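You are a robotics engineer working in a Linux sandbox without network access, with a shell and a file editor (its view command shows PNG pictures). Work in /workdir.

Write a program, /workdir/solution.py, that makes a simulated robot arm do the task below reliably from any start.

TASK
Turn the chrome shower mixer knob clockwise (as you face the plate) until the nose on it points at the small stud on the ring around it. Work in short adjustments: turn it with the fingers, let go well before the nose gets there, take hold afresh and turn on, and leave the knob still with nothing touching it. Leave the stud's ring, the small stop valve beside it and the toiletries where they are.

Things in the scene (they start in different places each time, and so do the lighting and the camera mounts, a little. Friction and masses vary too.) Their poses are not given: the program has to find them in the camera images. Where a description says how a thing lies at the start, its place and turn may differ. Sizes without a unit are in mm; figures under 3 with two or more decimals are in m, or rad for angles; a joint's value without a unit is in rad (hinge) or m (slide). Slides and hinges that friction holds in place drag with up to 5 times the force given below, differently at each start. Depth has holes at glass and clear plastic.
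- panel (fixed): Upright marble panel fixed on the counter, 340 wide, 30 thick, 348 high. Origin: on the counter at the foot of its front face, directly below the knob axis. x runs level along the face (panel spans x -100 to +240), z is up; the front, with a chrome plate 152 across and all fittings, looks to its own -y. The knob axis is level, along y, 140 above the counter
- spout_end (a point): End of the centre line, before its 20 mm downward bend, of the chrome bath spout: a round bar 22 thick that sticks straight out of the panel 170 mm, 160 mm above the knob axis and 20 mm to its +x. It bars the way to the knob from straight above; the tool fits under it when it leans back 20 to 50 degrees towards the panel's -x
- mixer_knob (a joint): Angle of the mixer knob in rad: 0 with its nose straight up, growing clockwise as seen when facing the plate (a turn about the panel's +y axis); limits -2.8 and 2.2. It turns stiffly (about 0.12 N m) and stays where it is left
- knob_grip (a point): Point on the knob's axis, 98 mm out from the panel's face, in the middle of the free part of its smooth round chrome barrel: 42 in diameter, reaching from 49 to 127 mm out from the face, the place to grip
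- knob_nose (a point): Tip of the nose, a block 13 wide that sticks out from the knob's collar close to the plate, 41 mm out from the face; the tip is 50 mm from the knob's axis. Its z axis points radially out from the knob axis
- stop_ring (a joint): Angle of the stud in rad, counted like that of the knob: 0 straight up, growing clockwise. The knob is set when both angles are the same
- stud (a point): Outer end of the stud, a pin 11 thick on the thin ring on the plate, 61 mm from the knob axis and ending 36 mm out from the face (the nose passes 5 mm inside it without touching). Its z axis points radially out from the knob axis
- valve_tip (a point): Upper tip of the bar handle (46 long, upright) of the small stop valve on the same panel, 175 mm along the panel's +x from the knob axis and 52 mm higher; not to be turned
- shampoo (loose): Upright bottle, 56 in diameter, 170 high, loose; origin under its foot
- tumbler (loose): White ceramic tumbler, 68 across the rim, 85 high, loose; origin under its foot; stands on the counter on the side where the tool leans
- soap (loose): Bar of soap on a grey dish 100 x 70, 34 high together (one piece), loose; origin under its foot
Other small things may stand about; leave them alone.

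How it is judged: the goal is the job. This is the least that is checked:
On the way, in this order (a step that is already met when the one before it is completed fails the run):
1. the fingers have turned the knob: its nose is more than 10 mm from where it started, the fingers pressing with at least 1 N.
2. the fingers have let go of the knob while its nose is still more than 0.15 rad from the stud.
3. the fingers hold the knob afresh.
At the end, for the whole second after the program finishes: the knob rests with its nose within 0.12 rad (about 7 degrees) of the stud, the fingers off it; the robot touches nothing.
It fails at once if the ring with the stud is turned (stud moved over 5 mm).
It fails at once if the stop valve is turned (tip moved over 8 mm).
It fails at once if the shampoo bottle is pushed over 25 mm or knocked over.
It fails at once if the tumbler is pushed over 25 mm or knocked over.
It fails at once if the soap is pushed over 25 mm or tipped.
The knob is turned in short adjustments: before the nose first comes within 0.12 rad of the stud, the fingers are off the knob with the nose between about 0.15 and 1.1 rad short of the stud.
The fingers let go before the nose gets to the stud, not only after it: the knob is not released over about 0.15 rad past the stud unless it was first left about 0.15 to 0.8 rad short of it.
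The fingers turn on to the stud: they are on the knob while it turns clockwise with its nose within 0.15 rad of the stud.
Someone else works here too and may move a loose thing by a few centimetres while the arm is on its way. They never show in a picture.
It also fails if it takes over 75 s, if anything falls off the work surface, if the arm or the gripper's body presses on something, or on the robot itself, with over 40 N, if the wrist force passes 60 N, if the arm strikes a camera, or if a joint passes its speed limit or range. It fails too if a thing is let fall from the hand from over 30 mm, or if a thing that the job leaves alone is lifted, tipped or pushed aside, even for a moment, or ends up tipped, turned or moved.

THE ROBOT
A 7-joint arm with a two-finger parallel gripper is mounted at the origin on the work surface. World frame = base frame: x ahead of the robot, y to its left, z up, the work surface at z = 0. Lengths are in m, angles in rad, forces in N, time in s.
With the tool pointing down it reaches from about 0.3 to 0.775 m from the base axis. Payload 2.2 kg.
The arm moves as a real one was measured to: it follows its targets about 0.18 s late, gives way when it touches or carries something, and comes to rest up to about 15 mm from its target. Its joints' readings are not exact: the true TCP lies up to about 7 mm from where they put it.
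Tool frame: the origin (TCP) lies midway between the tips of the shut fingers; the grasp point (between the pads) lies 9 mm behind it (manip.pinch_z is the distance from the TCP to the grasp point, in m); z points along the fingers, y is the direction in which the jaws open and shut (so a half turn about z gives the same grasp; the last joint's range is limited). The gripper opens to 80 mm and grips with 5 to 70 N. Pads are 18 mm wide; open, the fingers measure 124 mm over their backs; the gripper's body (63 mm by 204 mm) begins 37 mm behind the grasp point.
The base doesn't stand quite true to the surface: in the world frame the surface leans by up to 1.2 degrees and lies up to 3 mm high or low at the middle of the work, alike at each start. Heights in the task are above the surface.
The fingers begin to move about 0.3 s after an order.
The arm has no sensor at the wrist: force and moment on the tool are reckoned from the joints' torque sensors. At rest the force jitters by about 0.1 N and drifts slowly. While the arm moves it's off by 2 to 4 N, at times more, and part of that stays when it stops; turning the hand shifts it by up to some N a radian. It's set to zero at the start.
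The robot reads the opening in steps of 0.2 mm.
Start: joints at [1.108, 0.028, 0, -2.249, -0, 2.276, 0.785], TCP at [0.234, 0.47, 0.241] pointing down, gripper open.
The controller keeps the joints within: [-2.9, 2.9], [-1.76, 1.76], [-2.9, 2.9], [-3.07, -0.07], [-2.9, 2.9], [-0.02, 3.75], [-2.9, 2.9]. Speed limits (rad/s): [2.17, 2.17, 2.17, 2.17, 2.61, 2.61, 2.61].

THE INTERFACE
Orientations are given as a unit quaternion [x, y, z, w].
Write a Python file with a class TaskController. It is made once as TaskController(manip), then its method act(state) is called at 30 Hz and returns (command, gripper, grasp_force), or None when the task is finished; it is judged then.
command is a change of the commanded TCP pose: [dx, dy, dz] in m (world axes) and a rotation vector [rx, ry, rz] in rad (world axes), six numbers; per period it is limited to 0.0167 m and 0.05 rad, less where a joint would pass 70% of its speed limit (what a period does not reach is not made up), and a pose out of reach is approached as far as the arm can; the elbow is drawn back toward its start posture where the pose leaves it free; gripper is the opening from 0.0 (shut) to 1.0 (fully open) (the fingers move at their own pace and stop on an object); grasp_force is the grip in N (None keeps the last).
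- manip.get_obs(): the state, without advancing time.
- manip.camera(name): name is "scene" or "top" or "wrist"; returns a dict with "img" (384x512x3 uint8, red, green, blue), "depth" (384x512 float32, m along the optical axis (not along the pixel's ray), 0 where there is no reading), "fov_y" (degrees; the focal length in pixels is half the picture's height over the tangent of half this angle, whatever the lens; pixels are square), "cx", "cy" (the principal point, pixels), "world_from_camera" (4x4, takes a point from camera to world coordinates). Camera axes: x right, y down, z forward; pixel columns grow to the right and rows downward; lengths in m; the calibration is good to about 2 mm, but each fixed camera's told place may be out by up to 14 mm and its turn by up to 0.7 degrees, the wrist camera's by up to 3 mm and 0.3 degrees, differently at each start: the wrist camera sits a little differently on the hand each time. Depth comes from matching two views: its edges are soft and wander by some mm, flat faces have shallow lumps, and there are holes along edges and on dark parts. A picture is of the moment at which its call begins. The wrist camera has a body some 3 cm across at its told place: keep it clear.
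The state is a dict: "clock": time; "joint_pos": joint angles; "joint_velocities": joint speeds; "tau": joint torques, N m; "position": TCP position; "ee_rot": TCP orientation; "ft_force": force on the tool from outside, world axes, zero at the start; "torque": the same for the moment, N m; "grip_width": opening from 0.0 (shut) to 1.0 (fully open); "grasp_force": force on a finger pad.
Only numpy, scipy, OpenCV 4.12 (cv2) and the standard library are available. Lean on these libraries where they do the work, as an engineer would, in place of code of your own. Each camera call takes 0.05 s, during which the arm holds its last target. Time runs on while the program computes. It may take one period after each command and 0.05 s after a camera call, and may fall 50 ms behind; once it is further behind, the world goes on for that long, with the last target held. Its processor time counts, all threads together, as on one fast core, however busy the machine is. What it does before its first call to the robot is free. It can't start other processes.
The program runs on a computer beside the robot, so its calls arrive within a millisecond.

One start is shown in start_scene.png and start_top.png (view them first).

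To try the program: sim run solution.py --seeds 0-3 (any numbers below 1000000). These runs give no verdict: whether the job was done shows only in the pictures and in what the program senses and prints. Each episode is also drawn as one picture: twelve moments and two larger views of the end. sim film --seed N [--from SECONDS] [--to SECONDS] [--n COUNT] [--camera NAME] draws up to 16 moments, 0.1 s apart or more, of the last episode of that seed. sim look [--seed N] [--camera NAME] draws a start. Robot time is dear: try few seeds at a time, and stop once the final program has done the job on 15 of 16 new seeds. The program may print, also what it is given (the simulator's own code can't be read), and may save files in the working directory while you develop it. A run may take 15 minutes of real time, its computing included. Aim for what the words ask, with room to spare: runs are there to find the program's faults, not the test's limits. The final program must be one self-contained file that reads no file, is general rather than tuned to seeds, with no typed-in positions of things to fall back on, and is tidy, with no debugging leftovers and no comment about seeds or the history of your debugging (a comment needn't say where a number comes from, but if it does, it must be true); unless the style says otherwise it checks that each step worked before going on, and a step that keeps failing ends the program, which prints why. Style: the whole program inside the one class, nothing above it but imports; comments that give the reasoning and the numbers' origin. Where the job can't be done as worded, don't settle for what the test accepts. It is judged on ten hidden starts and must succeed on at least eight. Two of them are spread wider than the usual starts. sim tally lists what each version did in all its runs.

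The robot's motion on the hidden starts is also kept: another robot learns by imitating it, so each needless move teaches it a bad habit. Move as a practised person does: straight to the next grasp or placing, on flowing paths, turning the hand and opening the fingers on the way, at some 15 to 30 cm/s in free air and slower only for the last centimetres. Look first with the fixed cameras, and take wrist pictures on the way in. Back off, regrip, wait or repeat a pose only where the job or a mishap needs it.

View /workdir/start_scene.png

View /workdir/start_top.png

```bash
cd /workdir; ls -la; sim --help; sim run --help; sim look --help; sim film --help; nproc; python3 -c "import sys; print(sys.version)"; pip list 2>/dev/null
```

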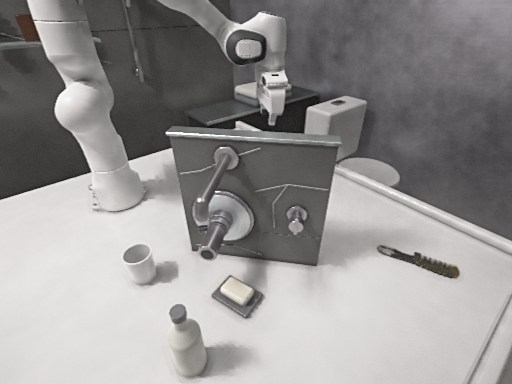

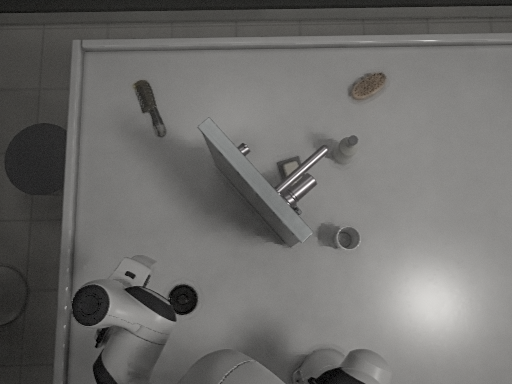

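```text
total 476
drwxr-xr-x  3 agent agent   4096 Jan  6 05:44 .
drwxr-xr-x 23 root  root    4096 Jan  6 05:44 ..
drwxr-xr-x  2 agent agent   4096 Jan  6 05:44 pics
-rw-r--r--  1 agent agent 241960 Jan  1  1970 start_scene.png
-rw-r--r--  1 agent agent 226380 Jan  1  1970 start_top.png
usage: sim [-h] {run,look,film,tally} ...

positional arguments:
  {run,look,film,tally}

options:
  -h, --help            show this help message and exit
usage: sim run [-h] [--seeds SEEDS] [--film] program

positional arguments:
  program

options:
  -h, --help     show this help message and exit
  --seeds SEEDS
  --film
usage: sim look [-h] [--seed SEED] [--camera CAMERA]

options:
  -h, --help       show this help message and exit
  --seed SEED
  --camera CAMERA
usage: sim film [-h] [--seed SEED] [--from START] [--to STOP] [--n N]
                [--camera CAMERA]

options:
  -h, --help       show this help message and exit
  --seed SEED
  --from START
  --to STOP
  --n N
  --camera CAMERA
4
3.13.15 (main, Aug  5 2026, 12:25:43) [GCC 15.3.0]
```

```bash
cd /workdir; for s in 0 1 2 3 4 5; do sim look --seed $s; done; sim look --seed 0 --camera top; sim look --seed 0 --camera wrist; ls -la pics; python3 -c "import numpy, scipy, cv2; print(numpy.__version__, scipy.__version__, cv2.__version__)"; python3 -c "import matplotlib"; sim tally
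```

```text
picture: /workdir/pics/look_1.png
picture: /workdir/pics/look_2.png
picture: /workdir/pics/look_3.png
picture: /workdir/pics/look_4.png
picture: /workdir/pics/look_5.png
picture: /workdir/pics/look_6.png
picture: /workdir/pics/look_7.png
picture: /workdir/pics/look_8.png
total 1936
drwxr-xr-x 2 agent agent   4096 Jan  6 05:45 .
drwxr-xr-x 3 agent agent   4096 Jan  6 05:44 ..
-rw-r--r-- 1 agent agent 245365 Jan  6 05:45 look_1.png
-rw-r--r-- 1 agent agent 251807 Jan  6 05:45 look_2.png
-rw-r--r-- 1 agent agent 248202 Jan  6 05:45 look_3.png
-rw-r--r-- 1 agent agent 242161 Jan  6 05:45 look_4.png
-rw-r--r-- 1 agent agent 252636 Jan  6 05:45 look_5.png
-rw-r--r-- 1 agent agent 248625 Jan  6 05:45 look_6.png
-rw-r--r-- 1 agent agent 239894 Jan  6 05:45 look_7.png
-rw-r--r-- 1 agent agent 230547 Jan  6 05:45 look_8.png
2.3.5 1.16.1 4.12.0
no runs yet
Traceback (most recent call last):
  File "<string>", line 1, in <module>
    import matplotlib
ModuleNotFoundError: No module named 'matplotlib'
```

```bash
cd /workdir; python3 -c "
import cv2,numpy as np
im=[cv2.imread(f'pics/look_{i}.png') for i in range(1,9)]
im.append(im[0]*0)
cv2.imwrite('m.png',np.vstack([np.hstack(im[i:i+3]) for i in (0,3,6)]))"
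```

View /workdir/m.png

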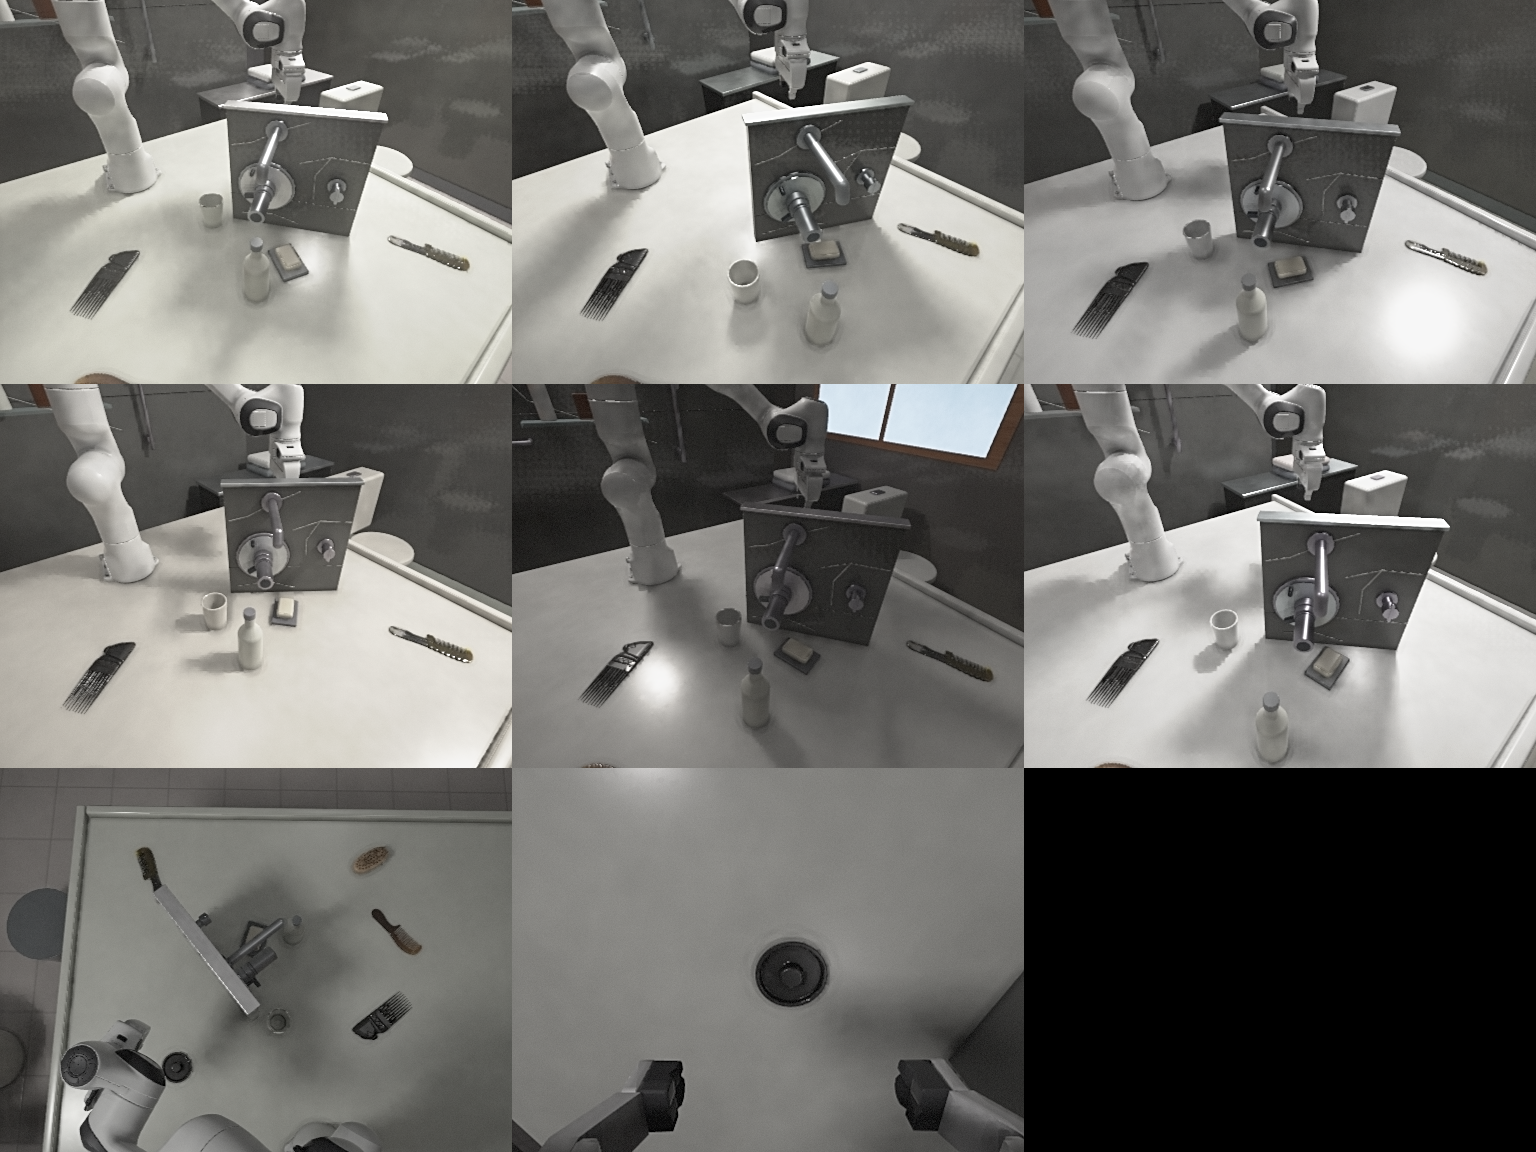

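```bash
cd /workdir; mkdir -p dev data; cat > dev/dump.py <<'E'
import numpy as np, pickle, os, time
class TaskController:
    def __init__(s, manip):
        s.m=manip
    def act(s, st):
        d={n:s.m.camera(n) for n in ('scene','top','wrist')}
        d['st']=st
        i=len([f for f in os.listdir('/workdir/data') if f.startswith('d')])
        pickle.dump(d,open(f'/workdir/data/d{time.time():.3f}.pkl','wb'))
        print(st, s.m.pinch_z, [a for a in dir(s.m) if a[0]!='_'])
        for n in ('scene','top','wrist'): print(n,{k:v for k,v in d[n].items() if k not in('img','depth')})
        return None
E
sim run dev/dump.py --seeds 0-1; ls data pics
```

```text
seed 0: ran (1.45 s)
  peaks (forces smoothed over 0.04 s; joint_speed as a share of its limit): {'wrist_N': 0.05, 'joint_speed': 0.0}
  printed:
    {'clock': 0.0, 'joint_pos': array([ 1.10789119e+00,  2.66890372e-02,  6.51870253e-05, -2.24792957e+00,
           -8.81749719e-08,  2.27616458e+00,  7.85409301e-01]), 'joint_velocities': array([-1.76735054e-03, -1.97747364e-04, -1.37111359e-03,  5.73354024e-04,
            1.31949831e-03,  2.50428480e-03, -3.59683325e-05]), 'tau': array([  0.31327654, -28.93478335,   0.36320303,  20.68172874,
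             0.47123991,   2.21038326,   0.21960594]), 'position': array([0.2345785 , 0.47010614, 0.24201768]), 'ee_rot': array([ 8.50441405e-01,  5.26069215e-01,  6.56936999e-04, -4.07364937e-04]), 'ft_force': array([0., 0., 0.]), 'torque': array([-0.00156379, -0.00101152, -0.00235219]), 'grasp_force': 0.0, 'grip_width': 1.0002484472049689} 0.0088 ['MotionError', 'camera', 'get_obs', 'pinch_z']
    scene {'fov_y': 69.85503329532179, 'cx': 255.16351414548848, 'cy': 193.7144934490119, 'world_from_camera': array([[ 0.61465409,  0.49331746, -0.61549836,  0.88241958],
           [ 0.78872821, -0.37408656,  0.48781867, -0.15818138],
           [ 0.0103998 , -0.78530066, -0.61902723,  0.58562882],
           [ 0.        ,  0.        ,  0.        ,  1.        ]])}
    top {'fov_y': 46.08742318313525, 'cx': 261.2056827294092, 'cy': 190.58764164226298, 'world_from_camera': array([[ 0.00517686, -0.98129001,  0.19246586,  0.27571821],
           [-0.99997816, -0.00587094, -0.00303614,  0.16598451],
           [ 0.00410929, -0.19244594, -0.98129897,  1.32313002],
           [ 0.        ,  0.        ,  0.        ,  1.        ]])}
    wrist {'fov_y': 64.49601089832903, 'cx': 254.8369149970712, 'cy': 191.97764622934403, 'world_from_camera': array([[ 8.94819142e-01, -4.15590240e-01, -1.63044333e-01,
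             2.62660400e-01],
           [-4.46428716e-01, -8.32741791e-01, -3.27479025e-01,
             5.45648787e-01],
           [ 3.23256885e-04,  3.65822173e-01, -9.30684712e-01,
             3.33774767e-01],
           [ 0.00000000e+00,  0.00000000e+00,  0.00000000e+00,
             1.00000000e+00]])}
seed 1: ran (1.45 s)
  peaks (forces smoothed over 0.04 s; joint_speed as a share of its limit): {'wrist_N': 0.05, 'joint_speed': 0.0}
  printed:
    {'clock': 0.0, 'joint_pos': array([ 1.10789712e+00,  2.66944750e-02,  5.69122152e-05, -2.24793547e+00,
            1.58796934e-06,  2.27618028e+00,  7.85397573e-01]), 'joint_velocities': array([-0.00149481,  0.00049442,  0.00218476,  0.00218571,  0.00155345,
            0.00108957,  0.000498  ]), 'tau': array([  0.31625735, -28.91260331,   0.37386578,  20.70813161,
             0.49099762,   2.21890196,   0.21925866]), 'position': array([0.2345797 , 0.47010616, 0.24201364]), 'ee_rot': array([ 8.50439219e-01,  5.26072746e-01,  6.58511889e-04, -4.08953899e-04]), 'ft_force': array([0., 0., 0.]), 'torque': array([ 0.00232116, -0.00531071,  0.00157123]), 'grasp_force': 0.0, 'grip_width': 1.0002484472049689} 0.0088 ['MotionError', 'camera', 'get_obs', 'pinch_z']
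    scene {'fov_y': 69.85503329532179, 'cx': 255.16351414548848, 'cy': 193.7144934490119, 'world_from_camera': array([[ 0.63515126,  0.51164904, -0.57861744,  0.87010829],
           [ 0.7723526 , -0.42787024,  0.4694662 , -0.13512565],
           [-0.00737125, -0.74507873, -0.66693579,  0.57818403],
           [ 0.        ,  0.        ,  0.        ,  1.        ]])}
    top {'fov_y': 46.08742318313525, 'cx': 261.2056827294092, 'cy': 190.58764164226298, 'world_from_camera': array([[ 0.01418001, -0.97995343,  0.19872143,  0.26544129],
           [-0.99956504, -0.01903215, -0.02252788,  0.18958284],
           [ 0.02585836, -0.19831555, -0.97979707,  1.29846273],
           [ 0.        ,  0.        ,  0.        ,  1.        ]])}
    wrist {'fov_y': 64.49601089832903, 'cx': 254.8369149970712, 'cy': 191.97764622934403, 'world_from_camera': array([[ 8.94819142e-01, -4.15590240e-01, -1.63044333e-01,
             2.62659171e-01],
           [-4.46428716e-01, -8.32741791e-01, -3.27479025e-01,
             5.45650052e-01],
           [ 3.23256885e-04,  3.65822173e-01, -9.30684712e-01,
             3.33778071e-01],
           [ 0.00000000e+00,  0.00000000e+00,  0.00000000e+00,
             1.00000000e+00]])}
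2 run
data:
d1799214348.769.pkl

pics:
look_1.png
look_2.png
look_3.png
look_4.png
look_5.png
look_6.png
look_7.png
look_8.png
```

```bash
cd /workdir; rm data/*; cat > dev/dump.py <<'E'
import numpy as np, pickle, os, time
class TaskController:
    def __init__(s, manip):
        s.m=manip
    def act(s, st):
        d={n:s.m.camera(n) for n in ('scene','top','wrist')}
        d['st']=st
        h='%05d'%(abs(d['scene']['world_from_camera'][0,3])*1e7%1e5)
        pickle.dump(d,open(f'/workdir/data/d{h}.pkl','wb'))
        print(h)
        return None
E
sim run dev/dump.py --seeds 0-11; ls data pics
```

```text
seed 0: ran (1.45 s)
  peaks (forces smoothed over 0.04 s; joint_speed as a share of its limit): {'wrist_N': 0.05, 'joint_speed': 0.0}
  printed:
    24195
seed 1: ran (1.45 s)
  peaks (forces smoothed over 0.04 s; joint_speed as a share of its limit): {'wrist_N': 0.05, 'joint_speed': 0.0}
  printed:
    01082
seed 2: ran (1.45 s)
  peaks (forces smoothed over 0.04 s; joint_speed as a share of its limit): {'wrist_N': 0.05, 'joint_speed': 0.0}
  printed:
    25200
seed 3: ran (1.45 s)
  peaks (forces smoothed over 0.04 s; joint_speed as a share of its limit): {'wrist_N': 0.05, 'joint_speed': 0.0}
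  printed:
    22988
seed 4: ran (1.45 s)
  peaks (forces smoothed over 0.04 s; joint_speed as a share of its limit): {'wrist_N': 0.05, 'joint_speed': 0.0}
  printed:
    64066
seed 5: ran (1.45 s)
  peaks (forces smoothed over 0.04 s; joint_speed as a share of its limit): {'wrist_N': 0.05, 'joint_speed': 0.0}
  printed:
    84954
seed 6: ran (1.45 s)
  peaks (forces smoothed over 0.04 s; joint_speed as a share of its limit): {'wrist_N': 0.05, 'joint_speed': 0.0}
  printed:
    63184
seed 7: ran (1.45 s)
  peaks (forces smoothed over 0.04 s; joint_speed as a share of its limit): {'wrist_N': 0.05, 'joint_speed': 0.0}
  printed:
    38204
seed 8: ran (1.45 s)
  peaks (forces smoothed over 0.04 s; joint_speed as a share of its limit): {'wrist_N': 0.05, 'joint_speed': 0.0}
  printed:
    63725
seed 9: ran (1.45 s)
  peaks (forces smoothed over 0.04 s; joint_speed as a share of its limit): {'wrist_N': 0.05, 'joint_speed': 0.0}
  printed:
    87457
seed 10: ran (1.45 s)
  peaks (forces smoothed over 0.04 s; joint_speed as a share of its limit): {'wrist_N': 0.05, 'joint_speed': 0.0}
  printed:
    33566
seed 11: ran (1.45 s)
  peaks (forces smoothed over 0.04 s; joint_speed as a share of its limit): {'wrist_N': 0.05, 'joint_speed': 0.0}
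  printed:
    24024
12 run
data:
d01082.pkl
d22988.pkl
d24024.pkl
d24195.pkl
d25200.pkl
d33566.pkl
d38204.pkl
d63184.pkl
d63725.pkl
d64066.pkl
d84954.pkl
d87457.pkl

pics:
look_1.png
look_2.png
look_3.png
look_4.png
look_5.png
look_6.png
look_7.png
look_8.png
```

```bash
cd /workdir/data; i=0; for h in 24195 01082 25200 22988 64066 84954 63184 38204 63725 87457 33566 24024; do mv d$h.pkl s$i.pkl; i=$((i+1)); done; cd ..; cat > dev/u.py <<'E'
import numpy as np, pickle, cv2
def load(i): return pickle.load(open(f'/workdir/data/s{i}.pkl','rb'))
def cloud(c):
    d=c['depth'];h,w=d.shape;f=h/2/np.tan(np.radians(c['fov_y'])/2)
    v,u=np.mgrid[:h,:w]
    P=np.stack([(u-c['cx'])/f*d,(v-c['cy'])/f*d,d],-1)
    T=c['world_from_camera']
    return P@T[:3,:3].T+T[:3,3], d>0
def col(x,lo,hi,ok):
    im=cv2.applyColorMap((np.clip((x-lo)/(hi-lo),0,1)*255).astype(np.uint8),cv2.COLORMAP_TURBO); im[~ok]=0; return im
E
cd dev; python3 -c "
from u import *
rows=[]
for i in (0,4,7):
    d=load(i); r=[]
    for n in ('scene','top'):
        P,ok=cloud(d[n]); r+=[d[n]['img'][...,::-1],col(P[...,2],-0.02,0.4,ok)]
    rows.append(np.hstack(r))
cv2.imwrite('../m.png',np.vstack(rows))"
```

View /workdir/m.png

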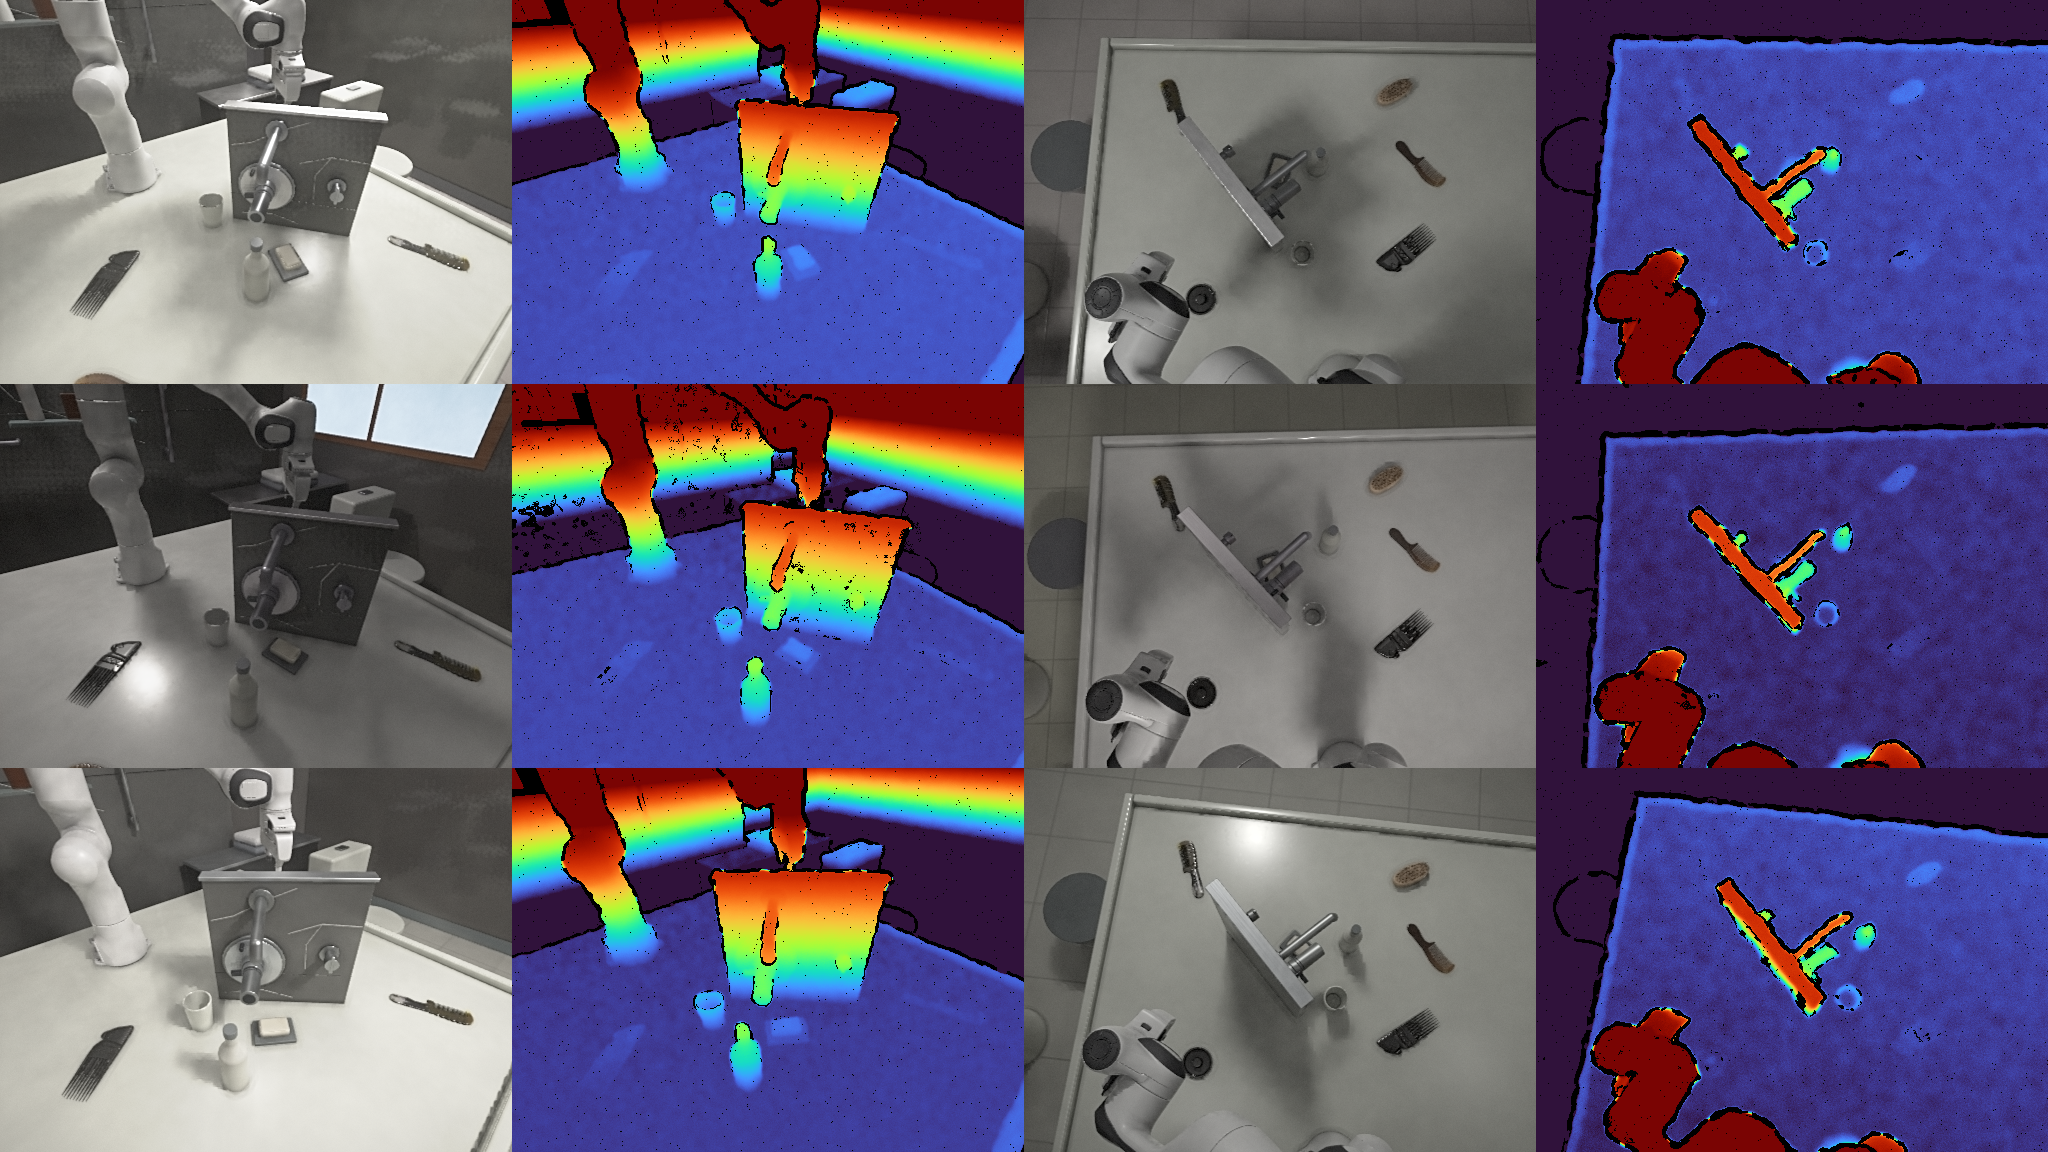

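```bash
cd /workdir/dev; cat > p1.py <<'E'
from u import *
from scipy import ndimage as ni
rows=[]
for i in range(12):
    d=load(i)
    P,ok=cloud(d['top'])
    m=ok&(abs(P[...,2]-0.348)<0.02)&(P[...,0]>0.15)
    lab,n=ni.label(m)
    best=None
    for k in range(1,n+1):
        Q=P[lab==k]
        if len(Q)<300: continue
        r=cv2.minAreaRect(Q[:,:2].astype(np.float32))
        if abs(max(r[1])-.35)<.04: best=Q; rr=r
    c=best.mean(0); u,s,vt=np.linalg.svd(best[:,:2]-c[:2],full_matrices=False); x=vt[0]*np.sign(vt[0][0]+vt[0][1])
    y=np.array([-x[1],x[0]])
    o=np.array(rr[0])-0.07*x-0.015*y
    # scene
    S,ok=cloud(d['scene']); L=np.stack([(S[...,:2]-o)@x,(S[...,:2]-o)@y,S[...,2]],-1)
    f=ok&(abs(L[...,1])<0.02)&(L[...,0]>-0.08)&(L[...,0]<0.22)&(L[...,2]>.03)&(L[...,2]<.32)&(np.hypot(L[...,0],L[...,2]-.14)>.1)
    A=np.c_[L[f][:,[0,2]],np.ones(f.sum())]; co=np.linalg.lstsq(A,L[f][:,1],rcond=None)[0]
    b=ok&(L[...,1]<-.07)&(L[...,1]>-.12)&(np.hypot(L[...,0],L[...,2]-.14)<.04)
    print(i,o.round(3),np.degrees(np.arctan2(x[1],x[0])).round(1),np.round(rr[1],3),c[2].round(3),co.round(4),L[b].mean(0).round(3),'knob',(o-0.098*y).round(3))
    T=np.linalg.inv(d['scene']['world_from_camera']); k=np.r_[o-.03*y,.14,1]; pc=T@k
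    F=192/np.tan(np.radians(d['scene']['fov_y'])/2); uu,vv=int(pc[0]/pc[2]*F+255),int(pc[1]/pc[2]*F+194)
    rows.append(cv2.resize(d['scene']['img'][vv-45:vv+45,uu-45:uu+45,::-1],None,fx=5,fy=5,interpolation=cv2.INTER_CUBIC))
cv2.imwrite('../m.png',np.vstack([np.hstack(rows[i:i+4]) for i in (0,4,8)]))
E
python3 p1.py
```

View /workdir/m.png

```text
0 [0.449 0.232] 39.1 [0.352 0.04 ] 0.353 [ 0.0038 -0.0011 -0.002 ] [-0.003 -0.096  0.168] knob [0.51  0.156]
1 [0.519 0.234] 64.3 [0.347 0.04 ] 0.341 [-0.0007  0.001  -0.0196] [-0.014 -0.094  0.152] knob [0.608 0.191]
2 [0.474 0.186] 41.6 [0.353 0.039] 0.349 [-0.0001 -0.0017  0.0151] [-0.008 -0.098  0.15 ] knob [0.539 0.113]
3 [0.368 0.281] 54.8 [0.348 0.038] 0.354 [-0.0023  0.0104  0.0072] [ 0.003 -0.103  0.142] knob [0.448 0.224]
4 [0.456 0.215] 40.8 [0.346 0.038] 0.34 [ 0.0093  0.0045 -0.0061] [ 0.004 -0.096  0.161] knob [0.52  0.141]
5 [0.556 0.201] 46.1 [0.343 0.038] 0.341 [ 0.0139  0.0079 -0.0052] [-0.002 -0.097  0.157] knob [0.627 0.134]
6 [0.553 0.097] 49.1 [0.35  0.046] 0.351 [0.0056 0.0099 0.0015] [ 0.001 -0.102  0.158] knob [0.627 0.033]
7 [0.461 0.184] 45.2 [0.347 0.039] 0.347 [-0.0083  0.0001  0.0108] [ 0.002 -0.101  0.153] knob [0.531 0.115]
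8 [0.457 0.157] 59.7 [0.354 0.045] 0.352 [-0.0008  0.0186 -0.0081] [ 0.008 -0.096  0.151] knob [0.541 0.107]
9 [0.512 0.26 ] 58.9 [0.348 0.044] 0.351 [ 0.0026 -0.0021  0.0169] [-0.021 -0.097  0.155] knob [0.596 0.21 ]
10 [0.49  0.254] 42.9 [0.345 0.04 ] 0.343 [-0.0053  0.0052  0.004 ] [ 0.009 -0.097  0.156] knob [0.556 0.182]
11 [0.472 0.172] 39.8 [0.341 0.037] 0.342 [ 0.0076  0.0092 -0.0092] [ 0.005 -0.096  0.153] knob [0.535 0.097]
```

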